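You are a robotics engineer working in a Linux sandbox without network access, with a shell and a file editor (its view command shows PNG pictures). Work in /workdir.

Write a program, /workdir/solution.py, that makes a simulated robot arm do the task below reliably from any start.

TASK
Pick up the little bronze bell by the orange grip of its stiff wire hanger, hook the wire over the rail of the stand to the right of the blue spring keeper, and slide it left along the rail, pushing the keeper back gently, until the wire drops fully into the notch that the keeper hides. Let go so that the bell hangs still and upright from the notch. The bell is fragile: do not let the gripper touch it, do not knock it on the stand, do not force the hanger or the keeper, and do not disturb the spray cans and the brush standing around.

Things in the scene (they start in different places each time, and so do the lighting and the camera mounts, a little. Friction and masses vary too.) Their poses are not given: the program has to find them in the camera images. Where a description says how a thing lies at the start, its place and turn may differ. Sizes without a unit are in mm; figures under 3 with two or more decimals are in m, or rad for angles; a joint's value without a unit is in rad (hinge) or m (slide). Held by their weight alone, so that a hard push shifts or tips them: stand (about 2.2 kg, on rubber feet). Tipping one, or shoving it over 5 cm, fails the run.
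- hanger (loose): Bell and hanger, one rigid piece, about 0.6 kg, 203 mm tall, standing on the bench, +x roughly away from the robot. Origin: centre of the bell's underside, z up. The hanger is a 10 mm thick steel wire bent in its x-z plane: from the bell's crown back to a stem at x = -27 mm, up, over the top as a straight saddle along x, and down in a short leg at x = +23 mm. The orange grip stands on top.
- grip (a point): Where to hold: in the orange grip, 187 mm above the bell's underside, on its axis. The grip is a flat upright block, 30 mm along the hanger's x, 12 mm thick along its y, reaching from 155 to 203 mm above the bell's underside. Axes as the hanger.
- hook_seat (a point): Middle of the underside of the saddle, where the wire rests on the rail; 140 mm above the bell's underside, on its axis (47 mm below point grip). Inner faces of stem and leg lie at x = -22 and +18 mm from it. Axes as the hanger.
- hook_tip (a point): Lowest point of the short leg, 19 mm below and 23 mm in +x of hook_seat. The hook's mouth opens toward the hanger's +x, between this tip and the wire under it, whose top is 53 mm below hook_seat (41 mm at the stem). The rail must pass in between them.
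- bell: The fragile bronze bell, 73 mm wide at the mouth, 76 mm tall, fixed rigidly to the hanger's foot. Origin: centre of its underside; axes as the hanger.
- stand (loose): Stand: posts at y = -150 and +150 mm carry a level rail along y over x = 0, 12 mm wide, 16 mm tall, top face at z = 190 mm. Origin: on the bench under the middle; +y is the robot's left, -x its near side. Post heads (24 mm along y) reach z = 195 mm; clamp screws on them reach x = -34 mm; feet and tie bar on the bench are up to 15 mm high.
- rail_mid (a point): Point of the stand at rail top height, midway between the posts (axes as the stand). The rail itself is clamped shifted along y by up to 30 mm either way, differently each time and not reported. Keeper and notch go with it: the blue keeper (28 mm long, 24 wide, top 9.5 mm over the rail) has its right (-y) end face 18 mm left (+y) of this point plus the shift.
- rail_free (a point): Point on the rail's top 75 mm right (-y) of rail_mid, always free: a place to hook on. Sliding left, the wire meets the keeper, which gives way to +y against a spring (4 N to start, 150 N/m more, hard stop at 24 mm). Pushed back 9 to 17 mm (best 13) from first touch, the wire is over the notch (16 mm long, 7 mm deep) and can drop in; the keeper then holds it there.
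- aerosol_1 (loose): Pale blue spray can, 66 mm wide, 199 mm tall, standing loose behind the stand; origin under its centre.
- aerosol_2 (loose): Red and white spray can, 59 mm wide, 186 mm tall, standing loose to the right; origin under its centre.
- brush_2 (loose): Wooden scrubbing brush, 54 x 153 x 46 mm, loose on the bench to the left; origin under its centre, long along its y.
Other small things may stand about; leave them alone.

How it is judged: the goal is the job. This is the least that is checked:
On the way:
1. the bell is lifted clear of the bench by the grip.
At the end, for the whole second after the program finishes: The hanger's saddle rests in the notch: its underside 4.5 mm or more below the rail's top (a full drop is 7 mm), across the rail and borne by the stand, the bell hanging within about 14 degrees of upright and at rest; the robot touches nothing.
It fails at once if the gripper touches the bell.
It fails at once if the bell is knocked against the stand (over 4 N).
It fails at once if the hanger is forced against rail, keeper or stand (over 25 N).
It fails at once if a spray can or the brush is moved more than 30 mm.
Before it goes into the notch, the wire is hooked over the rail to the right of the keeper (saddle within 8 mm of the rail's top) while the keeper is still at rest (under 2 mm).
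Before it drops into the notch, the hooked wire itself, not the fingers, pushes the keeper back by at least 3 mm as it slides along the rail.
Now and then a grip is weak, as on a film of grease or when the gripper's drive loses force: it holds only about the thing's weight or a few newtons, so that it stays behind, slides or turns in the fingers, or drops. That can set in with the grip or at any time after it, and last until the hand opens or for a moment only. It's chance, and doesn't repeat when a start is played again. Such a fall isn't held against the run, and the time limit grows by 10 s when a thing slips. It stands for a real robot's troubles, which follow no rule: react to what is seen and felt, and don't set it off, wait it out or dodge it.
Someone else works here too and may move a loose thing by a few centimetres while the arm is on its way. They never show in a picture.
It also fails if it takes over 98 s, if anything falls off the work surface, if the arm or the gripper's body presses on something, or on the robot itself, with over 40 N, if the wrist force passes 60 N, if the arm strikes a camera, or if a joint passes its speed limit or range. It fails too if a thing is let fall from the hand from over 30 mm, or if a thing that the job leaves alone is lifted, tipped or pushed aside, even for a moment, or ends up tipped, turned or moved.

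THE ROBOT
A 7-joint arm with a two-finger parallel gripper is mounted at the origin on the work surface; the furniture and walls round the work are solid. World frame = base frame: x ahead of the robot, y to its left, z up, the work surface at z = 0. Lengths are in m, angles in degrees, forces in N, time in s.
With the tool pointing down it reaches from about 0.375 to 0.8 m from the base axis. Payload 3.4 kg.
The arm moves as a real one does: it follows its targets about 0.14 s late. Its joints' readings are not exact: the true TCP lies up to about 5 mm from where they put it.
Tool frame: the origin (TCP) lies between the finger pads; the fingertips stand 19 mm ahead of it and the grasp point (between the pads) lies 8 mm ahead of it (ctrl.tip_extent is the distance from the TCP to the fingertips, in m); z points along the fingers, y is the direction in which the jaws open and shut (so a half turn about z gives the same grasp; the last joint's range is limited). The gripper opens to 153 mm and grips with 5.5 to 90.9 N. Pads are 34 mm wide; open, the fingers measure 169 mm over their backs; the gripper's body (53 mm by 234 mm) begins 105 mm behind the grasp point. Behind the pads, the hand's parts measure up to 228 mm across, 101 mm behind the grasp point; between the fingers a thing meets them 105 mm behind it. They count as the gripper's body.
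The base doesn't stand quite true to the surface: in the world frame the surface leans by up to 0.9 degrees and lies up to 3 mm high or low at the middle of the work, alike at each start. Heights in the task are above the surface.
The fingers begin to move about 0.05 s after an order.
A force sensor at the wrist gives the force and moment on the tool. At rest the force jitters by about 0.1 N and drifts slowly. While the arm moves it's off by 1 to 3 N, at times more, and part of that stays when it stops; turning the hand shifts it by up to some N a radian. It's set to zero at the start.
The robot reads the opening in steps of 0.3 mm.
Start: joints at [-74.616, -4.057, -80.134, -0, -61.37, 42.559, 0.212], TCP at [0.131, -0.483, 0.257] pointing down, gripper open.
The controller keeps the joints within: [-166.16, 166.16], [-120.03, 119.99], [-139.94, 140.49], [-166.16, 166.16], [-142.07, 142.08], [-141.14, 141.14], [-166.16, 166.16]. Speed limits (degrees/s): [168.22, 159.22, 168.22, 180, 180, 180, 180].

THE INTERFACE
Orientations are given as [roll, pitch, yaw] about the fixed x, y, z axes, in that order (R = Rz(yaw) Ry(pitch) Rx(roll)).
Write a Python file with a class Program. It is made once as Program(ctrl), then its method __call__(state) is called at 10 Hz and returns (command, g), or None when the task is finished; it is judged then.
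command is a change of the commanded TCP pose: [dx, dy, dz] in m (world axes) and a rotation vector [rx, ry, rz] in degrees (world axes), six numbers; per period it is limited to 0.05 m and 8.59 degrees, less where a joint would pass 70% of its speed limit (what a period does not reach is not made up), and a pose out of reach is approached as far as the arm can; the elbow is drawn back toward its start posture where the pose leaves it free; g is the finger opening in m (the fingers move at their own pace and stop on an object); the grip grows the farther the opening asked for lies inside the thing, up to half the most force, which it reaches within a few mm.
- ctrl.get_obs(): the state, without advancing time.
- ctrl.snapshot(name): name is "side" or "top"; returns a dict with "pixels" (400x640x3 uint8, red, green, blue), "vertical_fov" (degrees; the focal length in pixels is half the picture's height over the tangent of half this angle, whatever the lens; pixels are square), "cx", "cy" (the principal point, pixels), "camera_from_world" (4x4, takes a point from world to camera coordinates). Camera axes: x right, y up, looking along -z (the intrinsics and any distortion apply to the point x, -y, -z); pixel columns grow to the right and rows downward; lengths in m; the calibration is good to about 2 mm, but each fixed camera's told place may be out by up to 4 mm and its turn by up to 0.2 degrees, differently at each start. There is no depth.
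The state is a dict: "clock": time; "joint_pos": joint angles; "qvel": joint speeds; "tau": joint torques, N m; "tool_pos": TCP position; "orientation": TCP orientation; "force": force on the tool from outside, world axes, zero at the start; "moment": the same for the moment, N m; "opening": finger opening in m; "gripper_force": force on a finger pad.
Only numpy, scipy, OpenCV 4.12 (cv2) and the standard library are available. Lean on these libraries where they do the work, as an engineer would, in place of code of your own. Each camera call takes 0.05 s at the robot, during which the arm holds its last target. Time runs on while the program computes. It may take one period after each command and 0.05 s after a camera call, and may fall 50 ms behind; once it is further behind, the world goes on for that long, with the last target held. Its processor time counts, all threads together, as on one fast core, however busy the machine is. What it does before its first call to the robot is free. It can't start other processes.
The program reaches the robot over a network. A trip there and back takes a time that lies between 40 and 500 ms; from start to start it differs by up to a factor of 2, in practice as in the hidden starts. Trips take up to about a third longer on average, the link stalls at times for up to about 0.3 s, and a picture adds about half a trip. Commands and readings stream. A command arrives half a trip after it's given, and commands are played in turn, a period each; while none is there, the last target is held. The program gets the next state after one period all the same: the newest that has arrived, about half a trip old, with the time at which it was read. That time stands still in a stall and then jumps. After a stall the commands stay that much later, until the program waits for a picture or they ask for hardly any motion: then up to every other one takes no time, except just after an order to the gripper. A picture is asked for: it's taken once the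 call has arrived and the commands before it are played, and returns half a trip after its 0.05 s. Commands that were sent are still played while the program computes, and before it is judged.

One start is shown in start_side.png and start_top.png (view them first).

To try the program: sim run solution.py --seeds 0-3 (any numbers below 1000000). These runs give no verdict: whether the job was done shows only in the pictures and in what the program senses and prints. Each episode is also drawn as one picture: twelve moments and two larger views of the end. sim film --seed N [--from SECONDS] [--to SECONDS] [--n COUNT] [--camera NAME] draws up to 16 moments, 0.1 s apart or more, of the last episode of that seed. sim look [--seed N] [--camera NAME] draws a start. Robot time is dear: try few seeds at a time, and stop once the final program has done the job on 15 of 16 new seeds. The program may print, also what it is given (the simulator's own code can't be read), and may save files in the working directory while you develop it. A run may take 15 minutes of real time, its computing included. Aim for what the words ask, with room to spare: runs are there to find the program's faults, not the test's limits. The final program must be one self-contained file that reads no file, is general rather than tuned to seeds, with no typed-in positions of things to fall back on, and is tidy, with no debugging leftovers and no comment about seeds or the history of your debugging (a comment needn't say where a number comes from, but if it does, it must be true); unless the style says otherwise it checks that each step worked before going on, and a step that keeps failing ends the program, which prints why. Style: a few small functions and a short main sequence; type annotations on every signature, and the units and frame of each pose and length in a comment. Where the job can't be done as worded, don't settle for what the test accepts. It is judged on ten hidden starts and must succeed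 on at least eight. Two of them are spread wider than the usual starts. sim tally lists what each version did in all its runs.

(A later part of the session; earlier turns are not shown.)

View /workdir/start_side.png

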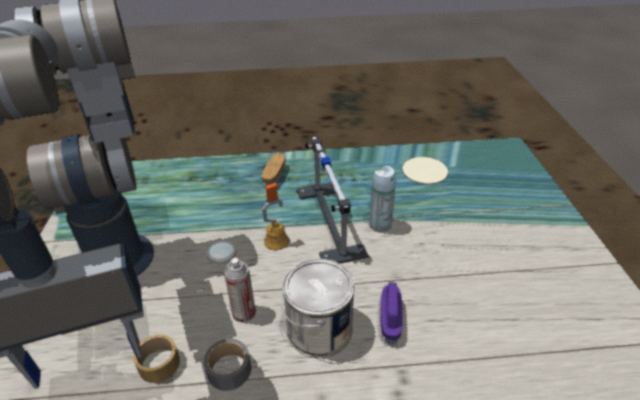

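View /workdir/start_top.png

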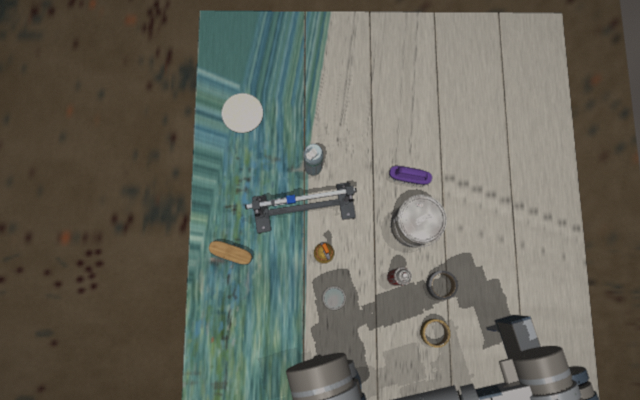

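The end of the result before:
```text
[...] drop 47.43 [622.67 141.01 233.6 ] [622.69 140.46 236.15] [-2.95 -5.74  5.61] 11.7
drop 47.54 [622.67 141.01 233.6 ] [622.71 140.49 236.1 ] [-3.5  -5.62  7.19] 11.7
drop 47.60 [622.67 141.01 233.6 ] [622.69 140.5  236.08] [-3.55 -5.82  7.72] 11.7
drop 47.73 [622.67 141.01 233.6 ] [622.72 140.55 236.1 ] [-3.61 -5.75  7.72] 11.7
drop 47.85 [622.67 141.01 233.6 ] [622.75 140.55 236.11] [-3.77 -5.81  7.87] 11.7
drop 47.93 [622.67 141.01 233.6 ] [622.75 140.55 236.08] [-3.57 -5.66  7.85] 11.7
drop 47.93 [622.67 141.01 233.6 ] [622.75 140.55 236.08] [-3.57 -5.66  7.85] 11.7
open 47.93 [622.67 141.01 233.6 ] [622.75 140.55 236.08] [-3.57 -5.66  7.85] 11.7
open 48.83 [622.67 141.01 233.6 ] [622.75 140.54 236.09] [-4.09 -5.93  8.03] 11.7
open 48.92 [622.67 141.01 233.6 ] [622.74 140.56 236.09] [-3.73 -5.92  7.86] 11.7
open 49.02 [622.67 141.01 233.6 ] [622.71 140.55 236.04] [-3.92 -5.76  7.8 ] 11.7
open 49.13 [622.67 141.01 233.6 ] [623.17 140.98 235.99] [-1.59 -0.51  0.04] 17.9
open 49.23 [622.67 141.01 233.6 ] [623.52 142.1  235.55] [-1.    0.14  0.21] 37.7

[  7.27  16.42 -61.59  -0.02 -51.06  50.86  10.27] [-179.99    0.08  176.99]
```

```bash
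cd /workdir; cat > solution.py <<'E'
"""Hang the bell in the notch that the rail's spring keeper hides.

The cameras find the hanger and the rail; the wrist force finds the rail's top,
the keeper and the notch. After every try the arm withdraws and looks again, and
the next try starts from wherever the hanger is, on the bench or on the rail.

Lengths are in m, angles in degrees, forces in N. Frames (z is up in all):
  world   the robot's base frame
  hanger  origin under the bell's centre, x towards the hook's mouth
  rail    origin on the rail's top at the resting keeper's right face, y along it
  hook    the rail frame, moved so that a TCP at (x, y, z) in it puts the held
          hanger's seat at (x, y, z) in the rail frame
"""
from __future__ import annotations

import itertools
from collections import deque
from collections.abc import Generator, Sequence
from dataclasses import dataclass
from typing import Any, TypeVar

import cv2
import numpy as np
from numpy.typing import ArrayLike
from scipy.optimize import least_squares
from scipy.spatial.transform import Rotation

T = TypeVar("T")
Array = np.ndarray
Order = tuple[Array, float]  # change of the TCP pose (m, degrees, world), opening (m)
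Steps = Generator[Order, None, T]  # one order per period, then a result
Part = list[Array]  # convex solids, each given by its corners (m, the thing's frame)

PERIOD = 0.1  # s
TRIES = 5
UP = np.array([0.0, 0.0, 1.0])

# Heights in the hanger frame, m.
SEAT_Z = 0.140
GRIP_Z = 0.179  # middle of the grip block
HOLD_Z = 0.192  # TCP while it holds the grip
HOVER_Z = 0.270  # TCP while the side camera can still see the grip under the fingers

# Heights in the world frame, m.
RAIL_Z = 0.190
CLEAR_Z = 0.240  # above the stand and the cans
TRAVEL_Z = 0.320  # TCP of the empty hand, above a hanger on the rail

# Places of the hanger's seat in the rail frame, m.
STAGE_X = -0.100  # in front of the rail, clear of the clamp screws
HOOK_Y = -0.040  # on the free rail, right of the keeper
MOUTH_Z = 0.027  # the rail is in the middle of the hook's mouth
SKIM_Z = 0.0015  # sliding
NOTCH_Z = -0.007

WIRE_RADIUS = 0.005  # m
PUSH = 0.013  # keeper travel from first touch to the notch's middle, m
OPEN = 0.060  # finger opening around the grip, m
HELD = (0.008, 0.015)  # finger openings at which the grip lies flat in the pads, m


class Fault(Exception):
    """A step did not work."""


def require(condition: bool, problem: str) -> None:
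    if not condition:
        raise Fault(problem)


@dataclass(frozen=True)
class Pose:
    """An upright frame."""

    pos: Array  # m, world
    yaw: float  # degrees about the world's z

    def axes(self) -> Array:
        """The frame's x, y and z directions (world), as rows."""
        c, s = np.cos(np.radians(self.yaw)), np.sin(np.radians(self.yaw))
        return np.array([[c, s, 0.0], [-s, c, 0.0], UP])

    def to_world(self, points: ArrayLike) -> Array:
        return np.asarray(points) @ self.axes() + self.pos

    def to_local(self, points: Array) -> Array:
        return (points - self.pos) @ self.axes().T

    def shifted(self, x: float = 0.0, y: float = 0.0, z: float = 0.0) -> Pose:
        """This frame moved along its own axes (m)."""
        return Pose(self.to_world((x, y, z)), self.yaw)

    def distance(self, other: Pose) -> float:
        return float(np.linalg.norm(self.pos - other.pos))


# ------------------------------------------------------------------- seeing


def box(x: Sequence[float], y: Sequence[float], z: Sequence[float]) -> Array:
    """Corners (m) of a box whose bounds are given in mm."""
    return np.array(list(itertools.product(x, y, z))) / 1000


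def lathe(profile: Sequence[tuple[float, float]]) -> Part:
    """A body turned about z from (radius, height) pairs in mm."""
    turn = np.linspace(0, 2 * np.pi, 20, endpoint=False)
    rings = [np.c_[r * np.cos(turn), r * np.sin(turn), np.full(20, z)] / 1000 for r, z in profile]
    return [np.vstack(pair) for pair in itertools.pairwise(rings)]


# Shapes in the hanger frame.
GRIP = [box((-15, 15), (-6, 6), (155, 203))]
WIRE = [
    box((-32, -22), (-5, 5), (90, 140)),
    box((-27, 23), (-5, 5), (140, 150)),
    box((18, 28), (-5, 5), (121, 145)),
    np.vstack([box((-27,), (-5, 5), (85, 95)), box((2,), (-5, 5), (76, 86))]),
]
BELL = lathe([(36.5, 0), (36, 4), (28, 22), (24, 48), (17, 61), (7, 66), (6, 76)])
# Shapes in the rail frame.
KEEPER = [box((-12, 12), (0, 28), (-19, 9.5))]
BAR = [box((-6, 6), (-60, 0), (-16, 0))]


class View:
    """One picture, as maps of how strongly each pixel has a colour, and its camera."""

    def __init__(self, shot: dict[str, Any]) -> None:
        r, g, b = cv2.split(shot["pixels"].astype(np.float32))
        red = (r - g) / (r + g + 20)
        yellow = (g - b) / (g + b + 20)
        self.maps = {
            "red": red.clip(0),
            "orange": np.minimum(red, 2 * yellow).clip(0),
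            "crimson": (red - 2 * np.abs(yellow)).clip(0),
            "gold": yellow.clip(0) * ((r - g) / 8 + 0.5).clip(0, 1),
            "blue": (-yellow).clip(0) * ((g - r) / 8 + 0.5).clip(0, 1),
            "pale": b / 255,
        }
        self.focal = len(r) / 2 / np.tan(np.radians(shot["vertical_fov"]) / 2)  # pixels
        self.centre = np.array([shot["cx"], shot["cy"]])  # pixels
        from_world = np.diag([1, -1, -1, 1]) @ shot["camera_from_world"]
        self.axes = from_world[:3, :3]
        self.eye = -self.axes.T @ from_world[:3, 3]  # m, world

    def project(self, points: Array) -> Array:
        """Pixels of points (m, world)."""
        ahead = (points - self.eye) @ self.axes.T
        return self.centre + self.focal * ahead[..., :2] / ahead[..., 2:]

    def sample(self, colour: str, points: Array, blur: float) -> Array:
        """A colour map, blurred (pixels), at a 2-D array of points (m, world)."""
        smooth = cv2.GaussianBlur(self.maps[colour], (0, 0), blur)
        return cv2.remap(smooth, self.project(points).astype(np.float32), None, cv2.INTER_LINEAR)

    def coverage(self, parts: list[Part], pose: Pose, corner: Array, size: Array) -> list[Array]:
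        """How much each part, the nearest first, shows in each pixel of a window."""
        shares, uncovered = [], 1.0
        for part in parts:
            fine = np.zeros(4 * size[::-1], np.uint8)
            for solid in part:
                pixels = (self.project(pose.to_world(solid)) - corner + 0.5) * 4 - 0.5
                outline = cv2.convexHull(np.round(16 * pixels).astype(np.int32))
                cv2.fillConvexPoly(fine, outline, 255, cv2.LINE_AA, shift=4)
            share = cv2.resize(cv2.erode(fine, None), size, interpolation=cv2.INTER_AREA) / 255
            shares.append(cv2.GaussianBlur(share * uncovered, (0, 0), 0.7).ravel())
            uncovered = uncovered * (1 - share)
        return shares

    def fit(self, parts: list[Part], colours: list[str], guess: Pose,
            turn: bool = False) -> tuple[Pose, float]:
        """Slide (and turn) evenly coloured parts at their height to match the picture.

        Returns their pose (world) and the share of the colour variance explained.
        """
        pixels = self.project(guess.to_world(np.vstack(sum(parts, []))))
        bounds = np.array(self.maps["red"].shape[::-1])
        low = np.clip(pixels.min(0) - 6, 0, bounds - 2).astype(int)
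        high = np.clip(pixels.max(0) + 8, low + 2, bounds).astype(int)
        seen = np.stack([self.maps[c][low[1]:high[1], low[0]:high[0]].ravel() for c in colours], 1)

        def pose_at(step: Array) -> Pose:  # a step is 1 mm or 3 degrees
            yaw = guess.yaw + (3 * step[2] if turn else 0)
            return Pose(guess.pos + np.append(step[:2], 0) / 1000, yaw)

        def misfit(step: Array) -> Array:
            shares = self.coverage(parts, pose_at(step), low, high - low)
            model = np.stack(shares + [np.ones(len(seen))], 1)
            return (model @ np.linalg.lstsq(model, seen, rcond=None)[0] - seen).ravel()

        def slope(step: Array) -> Array:
            return np.stack([misfit(step + d) - misfit(step - d) for d in np.eye(len(step)) / 2], 1)

        best = least_squares(misfit, np.zeros(2 + turn), slope, x_scale=3.0, loss="soft_l1",
                             f_scale=0.05, ftol=1e-4, max_nfev=20)
        return pose_at(best.x), 1 - np.sum(best.fun**2) / (len(seen) * seen.var(0).sum() + 1e-9)


def grid(centre: ArrayLike, reach: float) -> Array:
    """A level square of points 3 mm apart, `reach` (m) each way from `centre` (m, world)."""
    x, y = np.meshgrid(*[np.arange(-reach, reach, 0.003)] * 2)
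    return np.dstack([x, y, 0 * x]) + centre


WORKSPACE = grid((0.55, 0.0, 0.0), 0.45)  # the bench ahead of the robot; m, world


def best_point(points: Array, score: Array) -> Array:
    return points.reshape(-1, 3)[score.argmax()]


def rail_yaw(view: View, origin: Array) -> float:
    """Yaw (degrees) of the pale ridge through the rail's `origin` (m, world)."""
    along = np.r_[np.linspace(-0.115, -0.01, 30), np.linspace(0.035, 0.07, 8)]  # m, rail
    lines = [(x, y, 0.0) for x in (-0.012, 0.0, 0.012) for y in along]
    yaws = np.arange(-45, 45, 0.25)
    points = np.stack([Pose(origin, yaw).to_world(lines) for yaw in yaws])
    near, middle, far = np.split(view.sample("pale", points, 0.3), 3, axis=1)
    ridge = (middle - np.maximum(near, far)).clip(-0.08).mean(1)
    require(ridge.max() > 0.04, "the rail is not visible")
    return float(yaws[ridge.argmax()])


def fit_keeper(view: View, guess: Pose) -> Pose:
    """The middle of the keeper's right face at the rail's top (world)."""
    keeper, match = view.fit([BAR, KEEPER], ["blue"], guess)
    require(match > 0.5, "the keeper is not visible")
    return keeper


def find_rail(side: View, near: Array, reach: float) -> Pose:
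    """The rail frame (world), searched for within `reach` (m) of `near` (m, world)."""
    points = grid((near[0], near[1], RAIL_Z), reach)
    middle = best_point(points, side.sample("blue", points, 2.5))
    rough = Pose(middle, rail_yaw(side, middle)).shifted(y=-0.010)
    origin = fit_keeper(side, rough).pos
    return Pose(origin, rail_yaw(side, origin))


def fit_hanger(top: View, guess: Pose) -> tuple[Pose, float]:
    return top.fit([GRIP, WIRE, BELL], ["red", "gold"], guess, turn=True)


def find_hanger(side: View, top: View) -> Pose:
    """The hanger frame (world), standing on the bench or hanging from the rail."""
    points = np.vstack([WORKSPACE, WORKSPACE + (RAIL_Z - SEAT_Z) * UP])
    score = side.sample("orange", points + GRIP_Z * UP, 3) * top.sample("gold", points + 0.03 * UP, 5)
    origin = best_point(points, score)
    fits = [fit_hanger(top, Pose(origin, yaw)) for yaw in (-60, -20, 20, 60)]
    above, top_match = fit_hanger(top, max(fits, key=lambda fit: fit[1])[0])
    beside, side_match = side.fit([GRIP], ["red"], Pose(origin, above.yaw))
    require(min(top_match, side_match) > 0.5 and above.distance(beside) < 0.025,
            "the hanger is not seen upright anywhere")
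    return above


class Cameras:
    """Both cameras, with their places corrected so that they agree on the keeper."""

    def __init__(self, ctrl: Any) -> None:
        self.ctrl = ctrl
        self.shift = {"side": np.zeros(3), "top": np.zeros(3)}  # m, world

    def view(self, name: str) -> View:
        view = View(self.ctrl.snapshot(name))
        view.eye += self.shift[name]
        return view

    def register(self, side: View, top: View) -> Pose:
        """Correct the cameras and these two views; returns the rail frame (world)."""
        points = WORKSPACE + RAIL_Z * UP
        score = side.sample("blue", points, 3) * top.sample("blue", points, 3)
        beside = find_rail(side, best_point(points, score), 0.025)
        above = fit_keeper(top, beside)
        # The side camera cannot tell y from height, so y is the top camera's alone.
        origin = above.pos + (beside.pos - above.pos) * (0.5, 0, 0)
        for name, view, seen in (("side", side, beside), ("top", top, above)):
            self.shift[name] += origin - seen.pos
            view.eye += origin - seen.pos
        return Pose(origin, beside.yaw)


def find_red_can(side: View) -> Array:
    """A point (m, world) near the red can's axis."""
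    points = WORKSPACE + 0.08 * UP
    return best_point(points, side.sample("crimson", points, 8))


def held_offset(side: View, hanger: Pose) -> Array:
    """How far (m, hanger frame) the held bell is from the pose `hanger` (world).

    The jaws fix its y, so its line of sight gives x and z.
    """
    seen, match = side.fit([BELL], ["gold"], side.fit([BELL], ["gold"], hanger)[0])
    require(match > 0.5, "the bell is not where it should be under the hand")
    offset = hanger.to_local(seen.pos)
    sight = hanger.to_local(side.eye) - 0.03 * UP - offset
    return offset - sight * offset[1] / sight[1]


def is_on_rail(hanger: Pose) -> bool:
    return hanger.pos[2] > (RAIL_Z - SEAT_Z) / 2


def is_in_notch(top: View, hanger: Pose, rail: Pose) -> bool:
    """Only a wire in the notch keeps the keeper pushed back."""
    if not is_on_rail(hanger):
        return False
    x, y, _ = rail.to_local(hanger.pos)
    back = rail.to_local(fit_keeper(top, rail.shifted(y=y + WIRE_RADIUS)).pos)[1]
    print(f"hanging {1000 * x:.1f} mm across and {1000 * y:.1f} mm along the rail, "
          f"keeper {1000 * back:.1f} mm back")
    return abs(x) < 0.015 and 0.0 < y < 0.016 and back > 0.006


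def wait_until_still(cameras: Cameras, hanger: Pose) -> None:
    """Watch the hanger (world) until three pictures in a row show it in one place."""
    places = []
    for _ in range(12):
        places.append(fit_hanger(cameras.view("top"), hanger)[0].pos)
        if len(places) >= 3 and np.ptp(places[-3:], axis=0).max() < 0.001:
            return
    raise Fault("the bell keeps swinging")


# ------------------------------------------------------------------- moving


def tool_rotation(yaw: float) -> Rotation:
    """Tool pointing down, its jaws along the y of a frame of this yaw (degrees, world)."""
    return Rotation.from_euler("xyz", [180, 0, yaw + 180], degrees=True)


def eased(seconds: float) -> Array:
    """Shares of a move for each period, starting and ending smoothly."""
    share = np.linspace(0, 1, max(int(np.ceil(seconds / PERIOD)), 2) + 1)[1:]
    return share**2 * (3 - 2 * share)


class Arm:
    """Motions of the downward-pointing hand. Poses are the TCP's, in the world frame."""

    def __init__(self, state: dict[str, Any]) -> None:
        self.forces: deque[Array] = deque(maxlen=3)
        self.update(state)
        self.adopt_reading()
        self.opening = OPEN  # as ordered, m
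        self.gripping = False
        self.empty_force = self.force()  # with nothing in the hand

    def update(self, state: dict[str, Any]) -> None:
        self.state = state
        self.pos = np.array(state["tool_pos"])  # as read, m, world
        self.forces.append(np.array(state["force"]))

    def adopt_reading(self) -> None:
        """Take the pose that was read as the commanded one."""
        self.rotation = Rotation.from_euler("xyz", self.state["orientation"], degrees=True)
        self.target = Pose(self.pos, self.state["orientation"][2] % 360 - 180)

    def force(self) -> Array:
        """Smoothed force on the tool (N, world)."""
        return np.mean(self.forces, axis=0)

    def bears_bell(self) -> bool:
        return self.state["opening"] > HELD[0] and self.empty_force[2] - self.force()[2] > 2.5

    def step(self, pose: Pose) -> Steps[None]:
        rotation = tool_rotation(pose.yaw)
        turn = (rotation * self.rotation.inv()).as_rotvec(degrees=True)
        command = np.r_[pose.pos - self.target.pos, turn]
        self.target, self.rotation = pose, rotation
        yield command, self.opening
        require(not self.gripping or HELD[0] < self.state["opening"] < HELD[1],
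                "the hanger slipped in the fingers")

    def wait(self, seconds: float) -> Steps[None]:
        for _ in range(round(seconds / PERIOD)):
            yield from self.step(self.target)

    def follow(self, path: list[Pose], limit: float = np.inf) -> Steps[None]:
        """Pass the poses, one a period, and rest; a force change over `limit` (N) is a fault."""
        before, goal, resting = self.force(), path[-1], 0
        for pose in path + [goal] * 25:
            yield from self.step(pose)
            if np.linalg.norm(self.forces[-1] - before) > limit:
                yield from self.step(Pose(self.pos, self.target.yaw))
                raise Fault("the hand ran into something")
            resting = resting + 1 if np.linalg.norm(self.pos - goal.pos) < 0.0013 else 0
            if pose is goal and resting >= 3:
                return
        self.adopt_reading()
        raise Fault("the arm did not arrive")

    def move(self, goals: list[Pose], speed: float, limit: float = np.inf) -> Steps[None]:
        """Go through the poses in straight lines at a mean `speed` (m/s)."""
        path = []
        for a, b in itertools.pairwise([self.target] + goals):
            shares = eased(max(a.distance(b) / speed, abs(b.yaw - a.yaw) / 40))
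            path += [Pose(a.pos + s * (b.pos - a.pos), a.yaw + s * (b.yaw - a.yaw)) for s in shares]
        yield from self.follow(path, limit)

    def swing(self, goal: Pose) -> Steps[None]:
        """Go to a far pose in an arc round the base."""
        a, b = (np.array([np.hypot(*p.pos[:2]), np.arctan2(p.pos[1], p.pos[0]), p.pos[2], p.yaw])
                for p in (self.target, goal))
        mean_speeds = (0.2, 0.7, 0.15, 45.0)  # radius m/s, bearing rad/s, height m/s, yaw degrees/s
        stations = a + np.outer(eased(np.max(np.abs(b - a) / mean_speeds)), b - a)
        yield from self.follow([Pose(np.array([r * np.cos(bearing), r * np.sin(bearing), z]), yaw)
                                for r, bearing, z, yaw in stations])

    def feel(self, direction: Array, reach: float, lead: float,
             threshold: float = 2.0) -> Steps[Pose | None]:
        """Creep up to `reach` (m) along a unit vector (world) until `threshold` (N) resists.

        The command stays within `lead` (m) of the reading, which bounds the force
        however late the link is. Returns the pose of first touch, if there is one.
        """
        start, origin, before = self.target, self.pos, self.force()
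        sent, free, pressed = 0.0, 0.0, []  # m along the direction
        for _ in range(int(12 * reach / lead) + 20):
            done = (self.pos - origin) @ direction
            if (before - self.forces[-1]) @ direction > threshold:
                pressed.append(done)
            else:
                free, pressed = done, []
            if len(pressed) == 2:
                return Pose(start.pos + direction * (free + pressed[0]) / 2, start.yaw)
            if done > reach:
                break
            sent = min(sent + lead / 4, done + lead)
            yield from self.step(Pose(start.pos + sent * direction, start.yaw))
        return None

    def fingers(self, opening: float) -> Steps[None]:
        """Open or shut the fingers gently (m) and wait for them."""
        self.gripping = False
        for self.opening in np.linspace(self.opening, opening, 11)[1:]:
            yield from self.step(self.target)
        for _ in range(20):
            if abs(self.state["opening"] - opening) < HELD[1]:
                break
            yield from self.step(self.target)
        yield from self.wait(0.4)


# ------------------------------------------------------------------ the job


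def grasp(arm: Arm, cameras: Cameras, hanger: Pose, side: View) -> Steps[None]:
    """Take the grip of the hanger (world), which was seen in the view `side`."""
    before, _ = side.fit([GRIP], ["red"], hanger)
    yield from arm.swing(hanger.shifted(z=HOVER_Z))
    now, match = cameras.view("side").fit([GRIP], ["red"], before)
    require(match > 0.5 and now.distance(before) < 0.005, "the hanger has moved")
    yield from arm.move([hanger.shifted(z=HOLD_Z)], 0.07, limit=12.0)
    arm.empty_force = arm.force()
    yield from arm.fingers(0.0)
    arm.gripping = True
    yield from arm.wait(PERIOD)
    require(arm.state["gripper_force"] > 20.0, "the grip is weak")


def plan_carry(start: Pose, hook: Pose, can: Array) -> list[Pose]:
    """TCP poses (world) from the grasp to the front of the rail, low if the way is free."""
    stage = hook.shifted(STAGE_X, HOOK_Y, MOUTH_Z)
    x, y, _ = hook.to_local(start.pos)
    corner = hook.to_world((min(x, STAGE_X), y, MOUTH_Z))
    track = np.vstack([np.linspace(start.pos, corner), np.linspace(corner, stage.pos)])
    if x < -0.03 and np.linalg.norm((track - can)[:, :2], axis=1).min() > 0.10:
        return [start.shifted(z=corner[2] - start.pos[2]), Pose(corner, start.yaw), stage]
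    high = start.shifted(z=CLEAR_Z)
    return [high, stage.shifted(z=high.pos[2] - stage.pos[2]), stage]


def hook_frame(rail: Pose) -> Pose:
    return rail.shifted(z=HOLD_Z - SEAT_Z)


def line_up(arm: Arm, cameras: Cameras, rail: Pose) -> Steps[tuple[Pose, Pose]]:
    """In front of the rail, check stand and bell; returns the rail and hook frames (world)."""
    for _ in range(3):
        side = cameras.view("side")
        seen = find_rail(side, rail.pos, 0.07)
        if seen.distance(rail) < 0.003 and abs(seen.yaw - rail.yaw) < 2:
            x, _, z = held_offset(side, arm.target.shifted(z=-HOLD_Z))
            print(f"held {1000 * x:.1f} mm ahead of and {1000 * z:.1f} mm above the expected place")
            require(arm.bears_bell() and abs(x) < 0.012 and abs(z) < 0.010,
                    "the hanger has shifted in the fingers")
            # Part of the offset is the camera's own error.
            return rail, hook_frame(rail).shifted(x=-0.8 * x, z=-0.7 * z)
        print("the stand has moved")
        rail = seen
        yield from arm.move([hook_frame(rail).shifted(STAGE_X, HOOK_Y, MOUTH_Z)], 0.08)
    raise Fault("the stand keeps moving")


def hook_on(arm: Arm, cameras: Cameras, rail: Pose, can: Array) -> Steps[tuple[Pose, Pose]]:
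    """Carry the bell from the bench until its hook is round the rail.

    Returns the rail and hook frames (world). After a fault the bell is put back.
    """
    start = arm.target
    route = plan_carry(start, hook_frame(rail), can)
    way_back = [start.shifted(z=0.025)]
    try:
        yield from arm.move(route[:1], 0.09)
        require(arm.bears_bell(), "the bell did not come up")
        yield from arm.move(route[1:], 0.12)
        way_back = route[::-1] + way_back
        rail, hook = yield from line_up(arm, cameras, rail)
        yield from arm.move([hook.shifted(-0.05, HOOK_Y, MOUTH_Z),
                             hook.shifted(0.0, HOOK_Y, MOUTH_Z)], 0.05, limit=7.0)
        return rail, hook
    except Fault:
        arm.gripping = False
        if arm.state["opening"] > HELD[0]:
            yield from arm.move(way_back, 0.10)
        raise


def seat(arm: Arm, hook: Pose) -> Steps[None]:
    """Lower the hook to the rail, slide it against the keeper and sink it into the notch."""
    left = hook.axes()[1]
    yield from arm.move([hook.shifted(0.0, HOOK_Y, 0.007)], 0.025, limit=7.0)
    top = yield from arm.feel(-UP, 0.017, lead=0.0011)
    require(top is not None, "the rail's top was not felt")
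    yield from arm.move([top.shifted(z=SKIM_Z)], 0.01)
    yield from arm.wait(0.3)
    require(arm.bears_bell(), "the hanger slid down in the fingers")

    free = arm.force()
    keeper = yield from arm.feel(left, -HOOK_Y - WIRE_RADIUS + 0.012, lead=0.005, threshold=2.3)
    require(keeper is not None, "the keeper was not felt")
    yield from arm.move([keeper.shifted(y=PUSH)], 0.008, limit=10.0)
    require((free - arm.force()) @ left > 3.0, "the keeper does not push back")

    floor = yield from arm.feel(-UP, SKIM_Z - NOTCH_Z + 0.004, lead=0.0011, threshold=4.0)
    require(floor is not None, "the notch's floor was not felt")
    yield from arm.move([floor.shifted(z=0.001)], 0.01)
    depth = top.pos[2] - floor.pos[2]
    print(f"felt the rail at z = {1000 * hook.to_local(top.pos)[2]:.1f} mm, the keeper at "
          f"y = {1000 * hook.to_local(keeper.pos)[1]:.1f} mm and a drop of {1000 * depth:.1f} mm")
    require(depth > 0.0045, "the wire did not drop into the notch")

    # Hand the keeper's push over to the notch's wall, so that letting go starts no swing.
    yield from arm.wait(0.3)
    wall = yield from arm.feel(-left, 0.007, lead=0.0015)
    require(wall is not None, "the notch's wall was not felt")
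    yield from arm.move([wall.shifted(y=-0.0005, z=-0.0015)], 0.005)


def set_down(arm: Arm) -> Steps[None]:
    """Lower a hanger that is still in the hand until the bench or the rail bears it."""
    arm.gripping = False
    yield from arm.wait(0.8)
    if arm.bears_bell():
        support = yield from arm.feel(-UP, 0.04, lead=0.0018, threshold=3.0)
        require(support is not None or not arm.bears_bell(), "there is nothing to set the bell on")
        yield from arm.step(support or arm.target)


def withdraw(arm: Arm, lookout: Pose) -> Steps[None]:
    """Let go, and go to the `lookout` (TCP, world), where the arm hides nothing."""
    if arm.opening < OPEN:
        yield from arm.fingers(OPEN)
    yield from arm.move([arm.target.shifted(z=max(TRAVEL_Z - arm.target.pos[2], 0.0))], 0.10)
    yield from arm.swing(lookout)


def hang_bell(arm: Arm, cameras: Cameras) -> Steps[None]:
    lookout = arm.target.shifted(z=TRAVEL_Z - arm.target.pos[2])
    side, top = cameras.view("side"), cameras.view("top")
    rail = cameras.register(side, top)
    hanger = find_hanger(side, top)
    for _ in range(TRIES):
        try:
            yield from grasp(arm, cameras, hanger, side)
            if is_on_rail(hanger):
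                hook = hook_frame(rail).shifted(x=rail.to_local(hanger.pos)[0])
                yield from arm.move([arm.target.shifted(z=0.011),
                                     hook.shifted(0.0, HOOK_Y, 0.011)], 0.02, limit=15.0)
            else:
                rail, hook = yield from hook_on(arm, cameras, rail, find_red_can(side))
            yield from seat(arm, hook)
        except Fault as fault:
            print(f"{arm.state['clock']:.1f} s: {fault}")
            yield from set_down(arm)
        yield from withdraw(arm, lookout)
        side, top = cameras.view("side"), cameras.view("top")
        hanger = find_hanger(side, top)
        if is_in_notch(top, hanger, rail):
            return wait_until_still(cameras, hanger)
        if not is_on_rail(hanger):
            rail = cameras.register(side, top)
    raise Fault(f"the bell is not in the notch after {TRIES} tries")


class Program:
    def __init__(self, ctrl: Any) -> None:
        self.arm = Arm(ctrl.get_obs())
        self.steps = hang_bell(self.arm, Cameras(ctrl))

    def __call__(self, state: dict[str, Any]) -> Order | None:
        self.arm.update(state)
        try:
            return next(self.steps)
        except StopIteration:
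            print("done: the bell hangs still in the notch")
        except Fault as fault:
            print(f"giving up: {fault}")
        return None
E
cat > dev/off.py <<'E'
import sys,pickle,time,numpy as np
sys.path.insert(0,'/workdir')
from solution import *
np.set_printoptions(precision=1,suppress=True)
for i in range(12):
    d=pickle.load(open(f'data/s{i}.pkl','rb')); t=time.process_time()
    S,Tp=View(d['side']),View(d['top']); c=Cameras(None)
    r=c.register(S,Tp); h=find_hanger(S,Tp); g,q=S.fit([GRIP],['red'],h)
    print(i,r.pos*1e3,r.yaw,h.pos*1e3,round(h.yaw,1),(g.pos-h.pos)*1e3,round(q,2),'can',find_red_can(S)*1e3,'rel',r.to_local(h.pos)*1e3, round(time.process_time()-t,2), round(plan_carry(h.shifted(z=HOLD_Z),hook_frame(r),find_red_can(S))[0].pos[2],2))
for f in ('data/e_1799223176.58.pkl','data/e_1799223181.05.pkl'):
    log,sh=pickle.load(open(f,'rb')); c=Cameras(None)
    def V(i): v=View(sh[i][2]); v.eye+=c.shift[sh[i][0]]; return v
    r=c.register(V(0),V(1))
    print('held',held_offset(V(6),Pose(sh[6][3],sh[6][4]).shifted(z=-.193))*1e3, (find_rail(V(6),r.pos,.07).pos-r.pos)*1e3)
    h=find_hanger(V(-2),V(-1)); print(h, is_in_notch(V(-1),h,r), fit_hanger(V(-1),h)[1], (V(-2).fit([GRIP],['red'],h)[0].pos-h.pos)*1e3)
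E
python3 dev/off.py
```

```text
0 [685.6 141.1 190. ] -10.75 [447.9 174.3   0. ] 38.8 [2.2 0.3 0. ] 0.82 can [ 340. -264.   80.] rel [-239.7  -11.8 -190. ] 0.31 0.27
1 [657.9 152.  190. ] 10.0 [562.7 162.5   0. ] 7.3 [ 0.  -1.9  0. ] 0.92 can [ 370. -276.   80.] rel [ -92.    26.9 -190. ] 0.29 0.27
2 [617.  191.3 190. ] -9.5 [ 561.4 -130.1    0. ] -34.1 [1.2 0.3 0. ] 0.97 can [ 388. -285.   80.] rel [  -1.8 -326.2 -190. ] 0.27 0.43
3 [664.5 108.8 190. ] 1.25 [473.4  15.2   0. ] 24.8 [ 0.5 -0.9  0. ] 0.88 can [ 388. -255.   80.] rel [-193.   -89.5 -190. ] 0.29 0.27
4 [691.3 111.7 190. ] -9.75 [390.1 201.7   0. ] 34.9 [0.1 0.8 0. ] 0.77 can [ 403. -204.   80.] rel [-312.    37.7 -190. ] 0.31 0.27
5 [626.8 186.  190. ] -5.25 [537.1 -55.    0. ] -16.5 [-0.7 -3.6  0. ] 0.89 can [ 412. -195.   80.] rel [ -67.3 -248.2 -190. ] 0.31 0.27
6 [622.3 132.4 190. ] -3.0 [474.1 -27.4   0. ] 15.3 [ 0.2 -0.8  0. ] 0.91 can [ 394. -216.   80.] rel [-139.6 -167.4 -190. ] 0.29 0.27
7 [635.9 138.5 190. ] -6.25 [465.7  22.8   0. ] 35.1 [-0.1  0.7  0. ] 0.79 can [ 340. -279.   80.] rel [-156.5 -133.5 -190. ] 0.33 0.27
8 [545.5  92.1 190. ] 7.0 [477.5   5.    0. ] -19.0 [ 0.8 -1.8  0. ] 0.93 can [ 343. -258.   80.] rel [ -78.1  -78.2 -190. ] 0.28 0.27
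9 [655.2 204.7 190. ] 6.75 [476.6 111.2   0. ] -28.7 [-2.3  1.2  0. ] 0.75 can [ 406. -222.   80.] rel [-188.4  -71.9 -190. ] 0.31 0.27
10 [669.1  53.2 190. ] -8.75 [518.  141.5   0. ] -8.8 [-0.9 -1.8  0. ] 0.96 can [ 358. -261.   80.] rel [-162.7   64.3 -190. ] 0.29 0.27
11 [683.2  61.7 190. ] -5.5 [554.3 -30.6   0. ] -17.6 [-0.4 -2.2  0. ] 0.94 can [ 364. -285.   80.] rel [-119.4 -104.2 -190. ] 0.29 0.27
held [ 3.1  0.  -0.8] [-0.2 -0.6  0. ]
hanging -1.7 mm across and 5.6 mm along the rail, keeper 11.2 mm back
Pose(pos=array([0.6, 0.1, 0. ]), yaw=np.float64(-7.321955193867334)) True 0.5962391763866548 [  1.2 -11.9   0. ]
held [ 1.3  0.  -0.8] [0.1 0.1 0. ]
hanging -3.1 mm across and 13.9 mm along the rail, keeper 11.4 mm back
Pose(pos=array([0.6, 0.2, 0. ]), yaw=np.float64(-24.670745316424515)) True 0.6428068268106346 [  1.7 -19.2   0. ]
```

```bash
cd /workdir; cat > dev/off2.py <<'E'
import sys,pickle,time,numpy as np
sys.path.insert(0,'/workdir')
from solution import *
rows=[]
for f in ('data/e_1799223176.58.pkl','data/e_1799223181.05.pkl'):
    log,sh=pickle.load(open(f,'rb')); c=Cameras(None)
    def V(i): v=View(sh[i][2]); v.eye+=c.shift[sh[i][0]]; return v
    r=c.register(V(0),V(1)); row=[]
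    for i in (-1,-2):
        v=V(i); o=np.round(v.project(r.pos-[0,0,.03])).astype(int)-25; sl=np.s_[o[1]:o[1]+50,o[0]:o[0]+50]
        row.append(cv2.resize(sh[i][2]['pixels'][sl][...,::-1],None,fx=8,fy=8,interpolation=cv2.INTER_NEAREST))
        for m in (('red','gold') if i==-1 else ('red',)): row.append(cv2.resize(cv2.applyColorMap((v.maps[m][sl]*500).clip(0,255).astype(np.uint8),2),None,fx=8,fy=8,interpolation=cv2.INTER_NEAREST))
    rows.append(cv2.hconcat(row))
cv2.imwrite('/tmp/z.png',cv2.vconcat(rows))
E
python3 dev/off2.py
```

View /tmp/z.png

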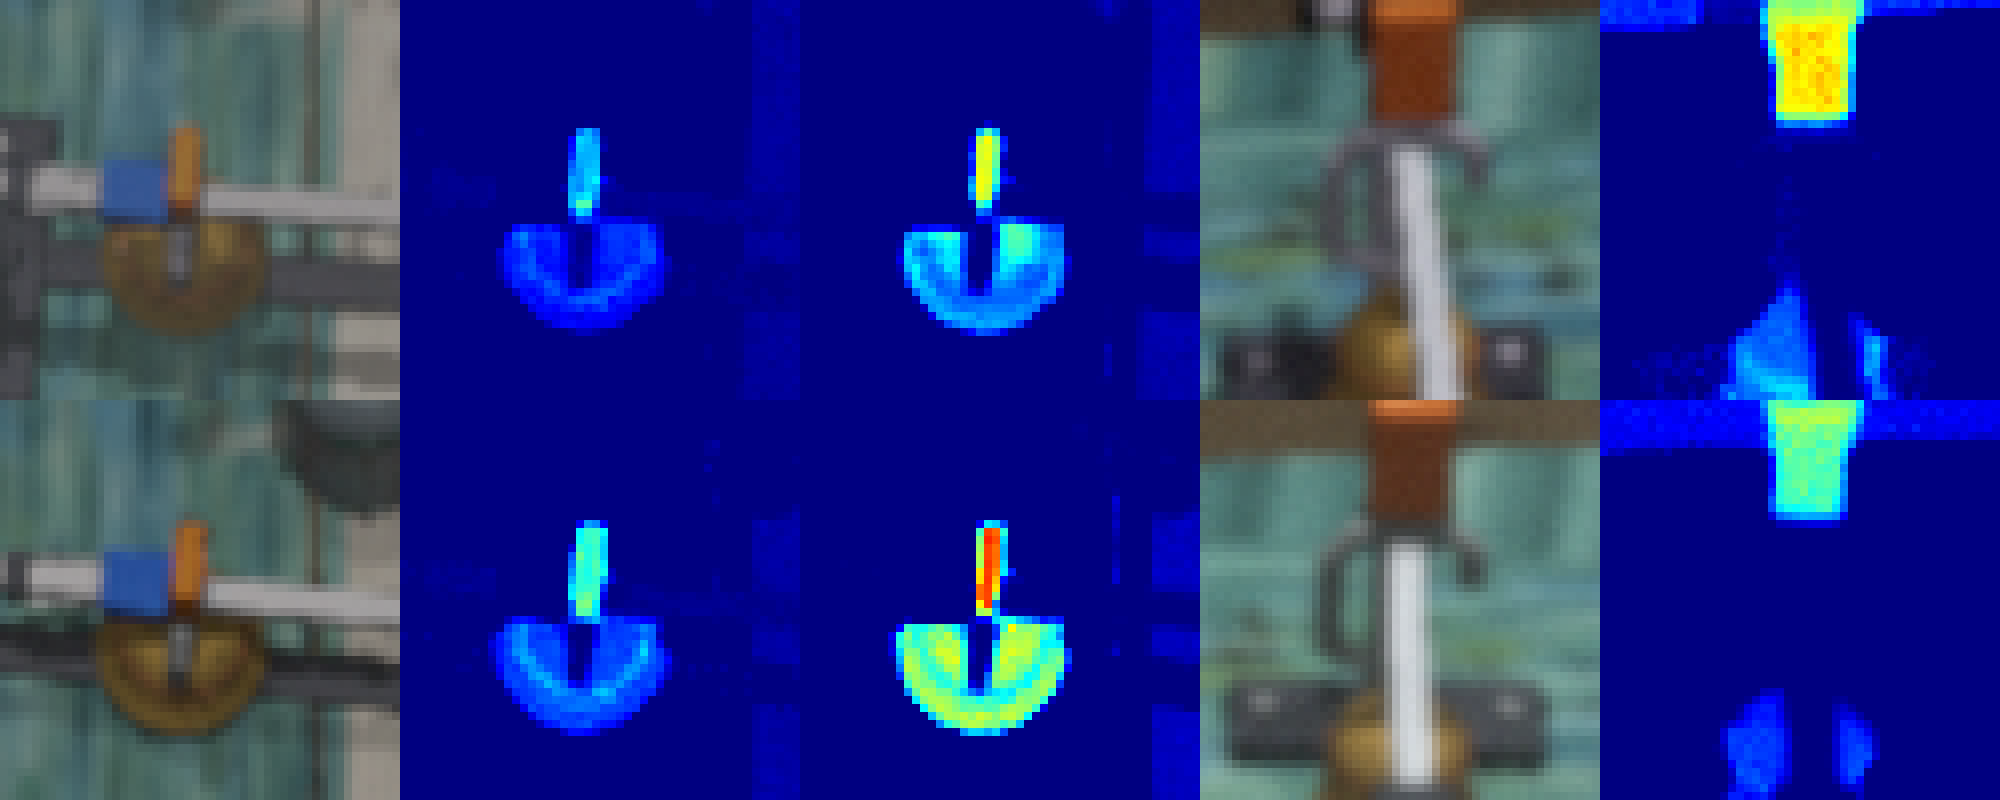

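```bash
cd /workdir; python3 - <<'E'
s=open('solution.py').read()
def rep(a,b):
    global s
    assert s.count(a)==1,a
    s=s.replace(a,b)
rep('''# Shapes in the rail frame.''','''CROSSING = [box((-7, 7), (-42, 42), (124, 140))]  # the rail under a hanging hanger
# Shapes in the rail frame.''')
rep('''def fit_hanger(top: View, guess: Pose) -> tuple[Pose, float]:
    return top.fit([GRIP, WIRE, BELL], ["red", "gold"], guess, turn=True)
''','''def is_on_rail(hanger: Pose) -> bool:
    return hanger.pos[2] > (RAIL_Z - SEAT_Z) / 2


def fit_hanger(top: View, guess: Pose) -> tuple[Pose, float]:
    grey = WIRE + CROSSING if is_on_rail(guess) else WIRE
    return top.fit([GRIP, grey, BELL], ["red", "gold"], guess, turn=True)
''')
a=s.index('def held_offset'); b=s.index('def wait_until_still')
s=s[:a]+'''def side_offset(side: View, part: Part, colour: str, hanger: Pose) -> Array:
    """How far (m, hanger frame) a part is from the pose `hanger` (world), whose y is trusted."""
    seen, match = side.fit([part], [colour], side.fit([part], [colour], hanger)[0])
    require(match > 0.5, "the hanger is not where it should be")
    offset = hanger.to_local(seen.pos)
    sight = hanger.to_local(side.eye) - np.vstack(part).mean(0) - offset
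    return offset - sight * offset[1] / sight[1]


def is_in_notch(side: View, top: View, hanger: Pose, rail: Pose) -> bool:
    """A wire in the notch lies below the rail's top and keeps the keeper pushed back."""
    if not is_on_rail(hanger):
        return False
    y = rail.to_local(hanger.pos)[1]
    back = rail.to_local(fit_keeper(top, rail.shifted(y=max(y + WIRE_RADIUS, 0.0))).pos)[1]
    x, _, z = side_offset(side, GRIP, "red", rail.shifted(y=y, z=-SEAT_Z))
    print(f"seen hanging at ({1000 * x:.1f}, {1000 * y:.1f}, {1000 * z:.1f}) mm on the rail, "
          f"the keeper {1000 * back:.1f} mm back")
    return z < NOTCH_Z / 2 and back > PUSH / 2


'''+s[b:]
rep('held_offset(side, arm.target','side_offset(side, BELL, "gold", arm.target')
rep('is_in_notch(top, hanger, rail):\n            ret','is_in_notch(side, top, hanger, rail):\n            ret')
open('solution.py','w').write(s)
s=open('dev/off.py').read()
s=s.replace("held_offset(V(6),","side_offset(V(6),BELL,'gold',").replace("is_in_notch(V(-1)","is_in_notch(V(-2),V(-1)")
open('dev/off.py','w').write(s)
E
python3 dev/off.py | tail -6
cat > dev/logwrap.py <<'E'


import pickle as _pk, time as _t, sys as _sys
_P=Program
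class _C:
    def __init__(s,c,o): s.c=c; s.o=o
    def get_obs(s): return s.c.get_obs()
    def snapshot(s,n):
        d=s.c.snapshot(n); s.o.shots.append((n,f"{s.o.arm.state['clock']:.1f}",d,s.o.arm.target.pos,s.o.arm.target.yaw)); return d
class Program(_P):
    def __init__(s,c): s.log=[]; s.shots=[]; s.mem={}; super().__init__(_C(c,s))
    def inject(s,out,names,st): return out
    def __call__(s,st):
        out=super().__call__(st)
        g=s.steps; names=[]
        while g is not None and getattr(g,'gi_frame',None): names.append(g.gi_code.co_name); g=g.gi_yieldfrom
        if out is not None: out=s.inject(out,names,st)
        s.log.append(dict(st,cmd=s.arm.target.pos,tag='.'.join(n[:4] for n in names[1:3])))
        if out is None:
            n=f'/workdir/data/r_{_t.time():.2f}.pkl'; _pk.dump((s.log,s.shots),open(n,'wb')); print(n)
        return out
E
cat solution.py dev/logwrap.py > dev/logged.py; sim run dev/logged.py --seeds 0-3
```

```text
held [ 3.1  0.  -0.8] [-0.2 -0.6  0. ]
seen hanging at (1.1, 5.1, -7.7) mm on the rail, the keeper 11.3 mm back
Pose(pos=array([0.6, 0.1, 0. ]), yaw=np.float64(-4.505486625315974)) True 0.6991685300837891 [ -0.1 -11.3   0. ]
held [ 1.3  0.  -0.8] [0.1 0.1 0. ]
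seen hanging at (1.1, 5.9, -7.7) mm on the rail, the keeper 11.6 mm back
Pose(pos=array([0.6, 0.1, 0. ]), yaw=np.float64(-6.1579865743464595)) True 0.6942788017557878 [  0.9 -12.2   0. ]
seed 0: ran (33.68 s, 0.2 s of it while the program computed)
  peaks (forces smoothed over 0.04 s; joint_speed as a share of its limit): {'wrist_N': 6.23, 'joint_speed': 0.33}
  printed:
    held 5.2 mm ahead of and -7.6 mm above the expected place
    22.0 s: the hanger slid down in the fingers
    giving up: the arm did not arrive
    /workdir/data/r_1799223599.05.pkl
seed 1: ran (14.74 s, 0.22 s of it while the program computed)
  peaks (forces smoothed over 0.04 s; joint_speed as a share of its limit): {'wrist_N': 1.51, 'joint_speed': 0.32}
  printed:
    5.8 s: the arm did not arrive
    giving up: the arm did not arrive
    /workdir/data/r_1799223579.53.pkl
seed 2: ran (13.26 s, 0.21 s of it while the program computed)
  peaks (forces smoothed over 0.04 s; joint_speed as a share of its limit): {'wrist_N': 1.86, 'joint_speed': 0.32}
  printed:
    5.0 s: the arm did not arrive
    giving up: the arm did not arrive
    /workdir/data/r_1799223579.91.pkl
seed 3: ran (45.83 s, 0.47 s of it while the program computed)
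  peaks (forces smoothed over 0.04 s; joint_speed as a share of its limit): {'wrist_N': 8.21, 'joint_speed': 0.3}; upsets: ['hanger was moved 25 mm at 3.3 s']
  printed:
    4.3 s: the hanger has moved
    held 2.8 mm ahead of and -4.7 mm above the expected place
    34.5 s: the hanger slid down in the fingers
    giving up: the arm did not arrive
    /workdir/data/r_1799223602.01.pkl
seed 0 drawn, picture: /workdir/pics/film_19_0.png
seed 1 drawn, picture: /workdir/pics/film_19_1.png
seed 2 drawn, picture: /workdir/pics/film_19_2.png
seed 3 drawn, picture: /workdir/pics/film_19_3.png
4 run
```

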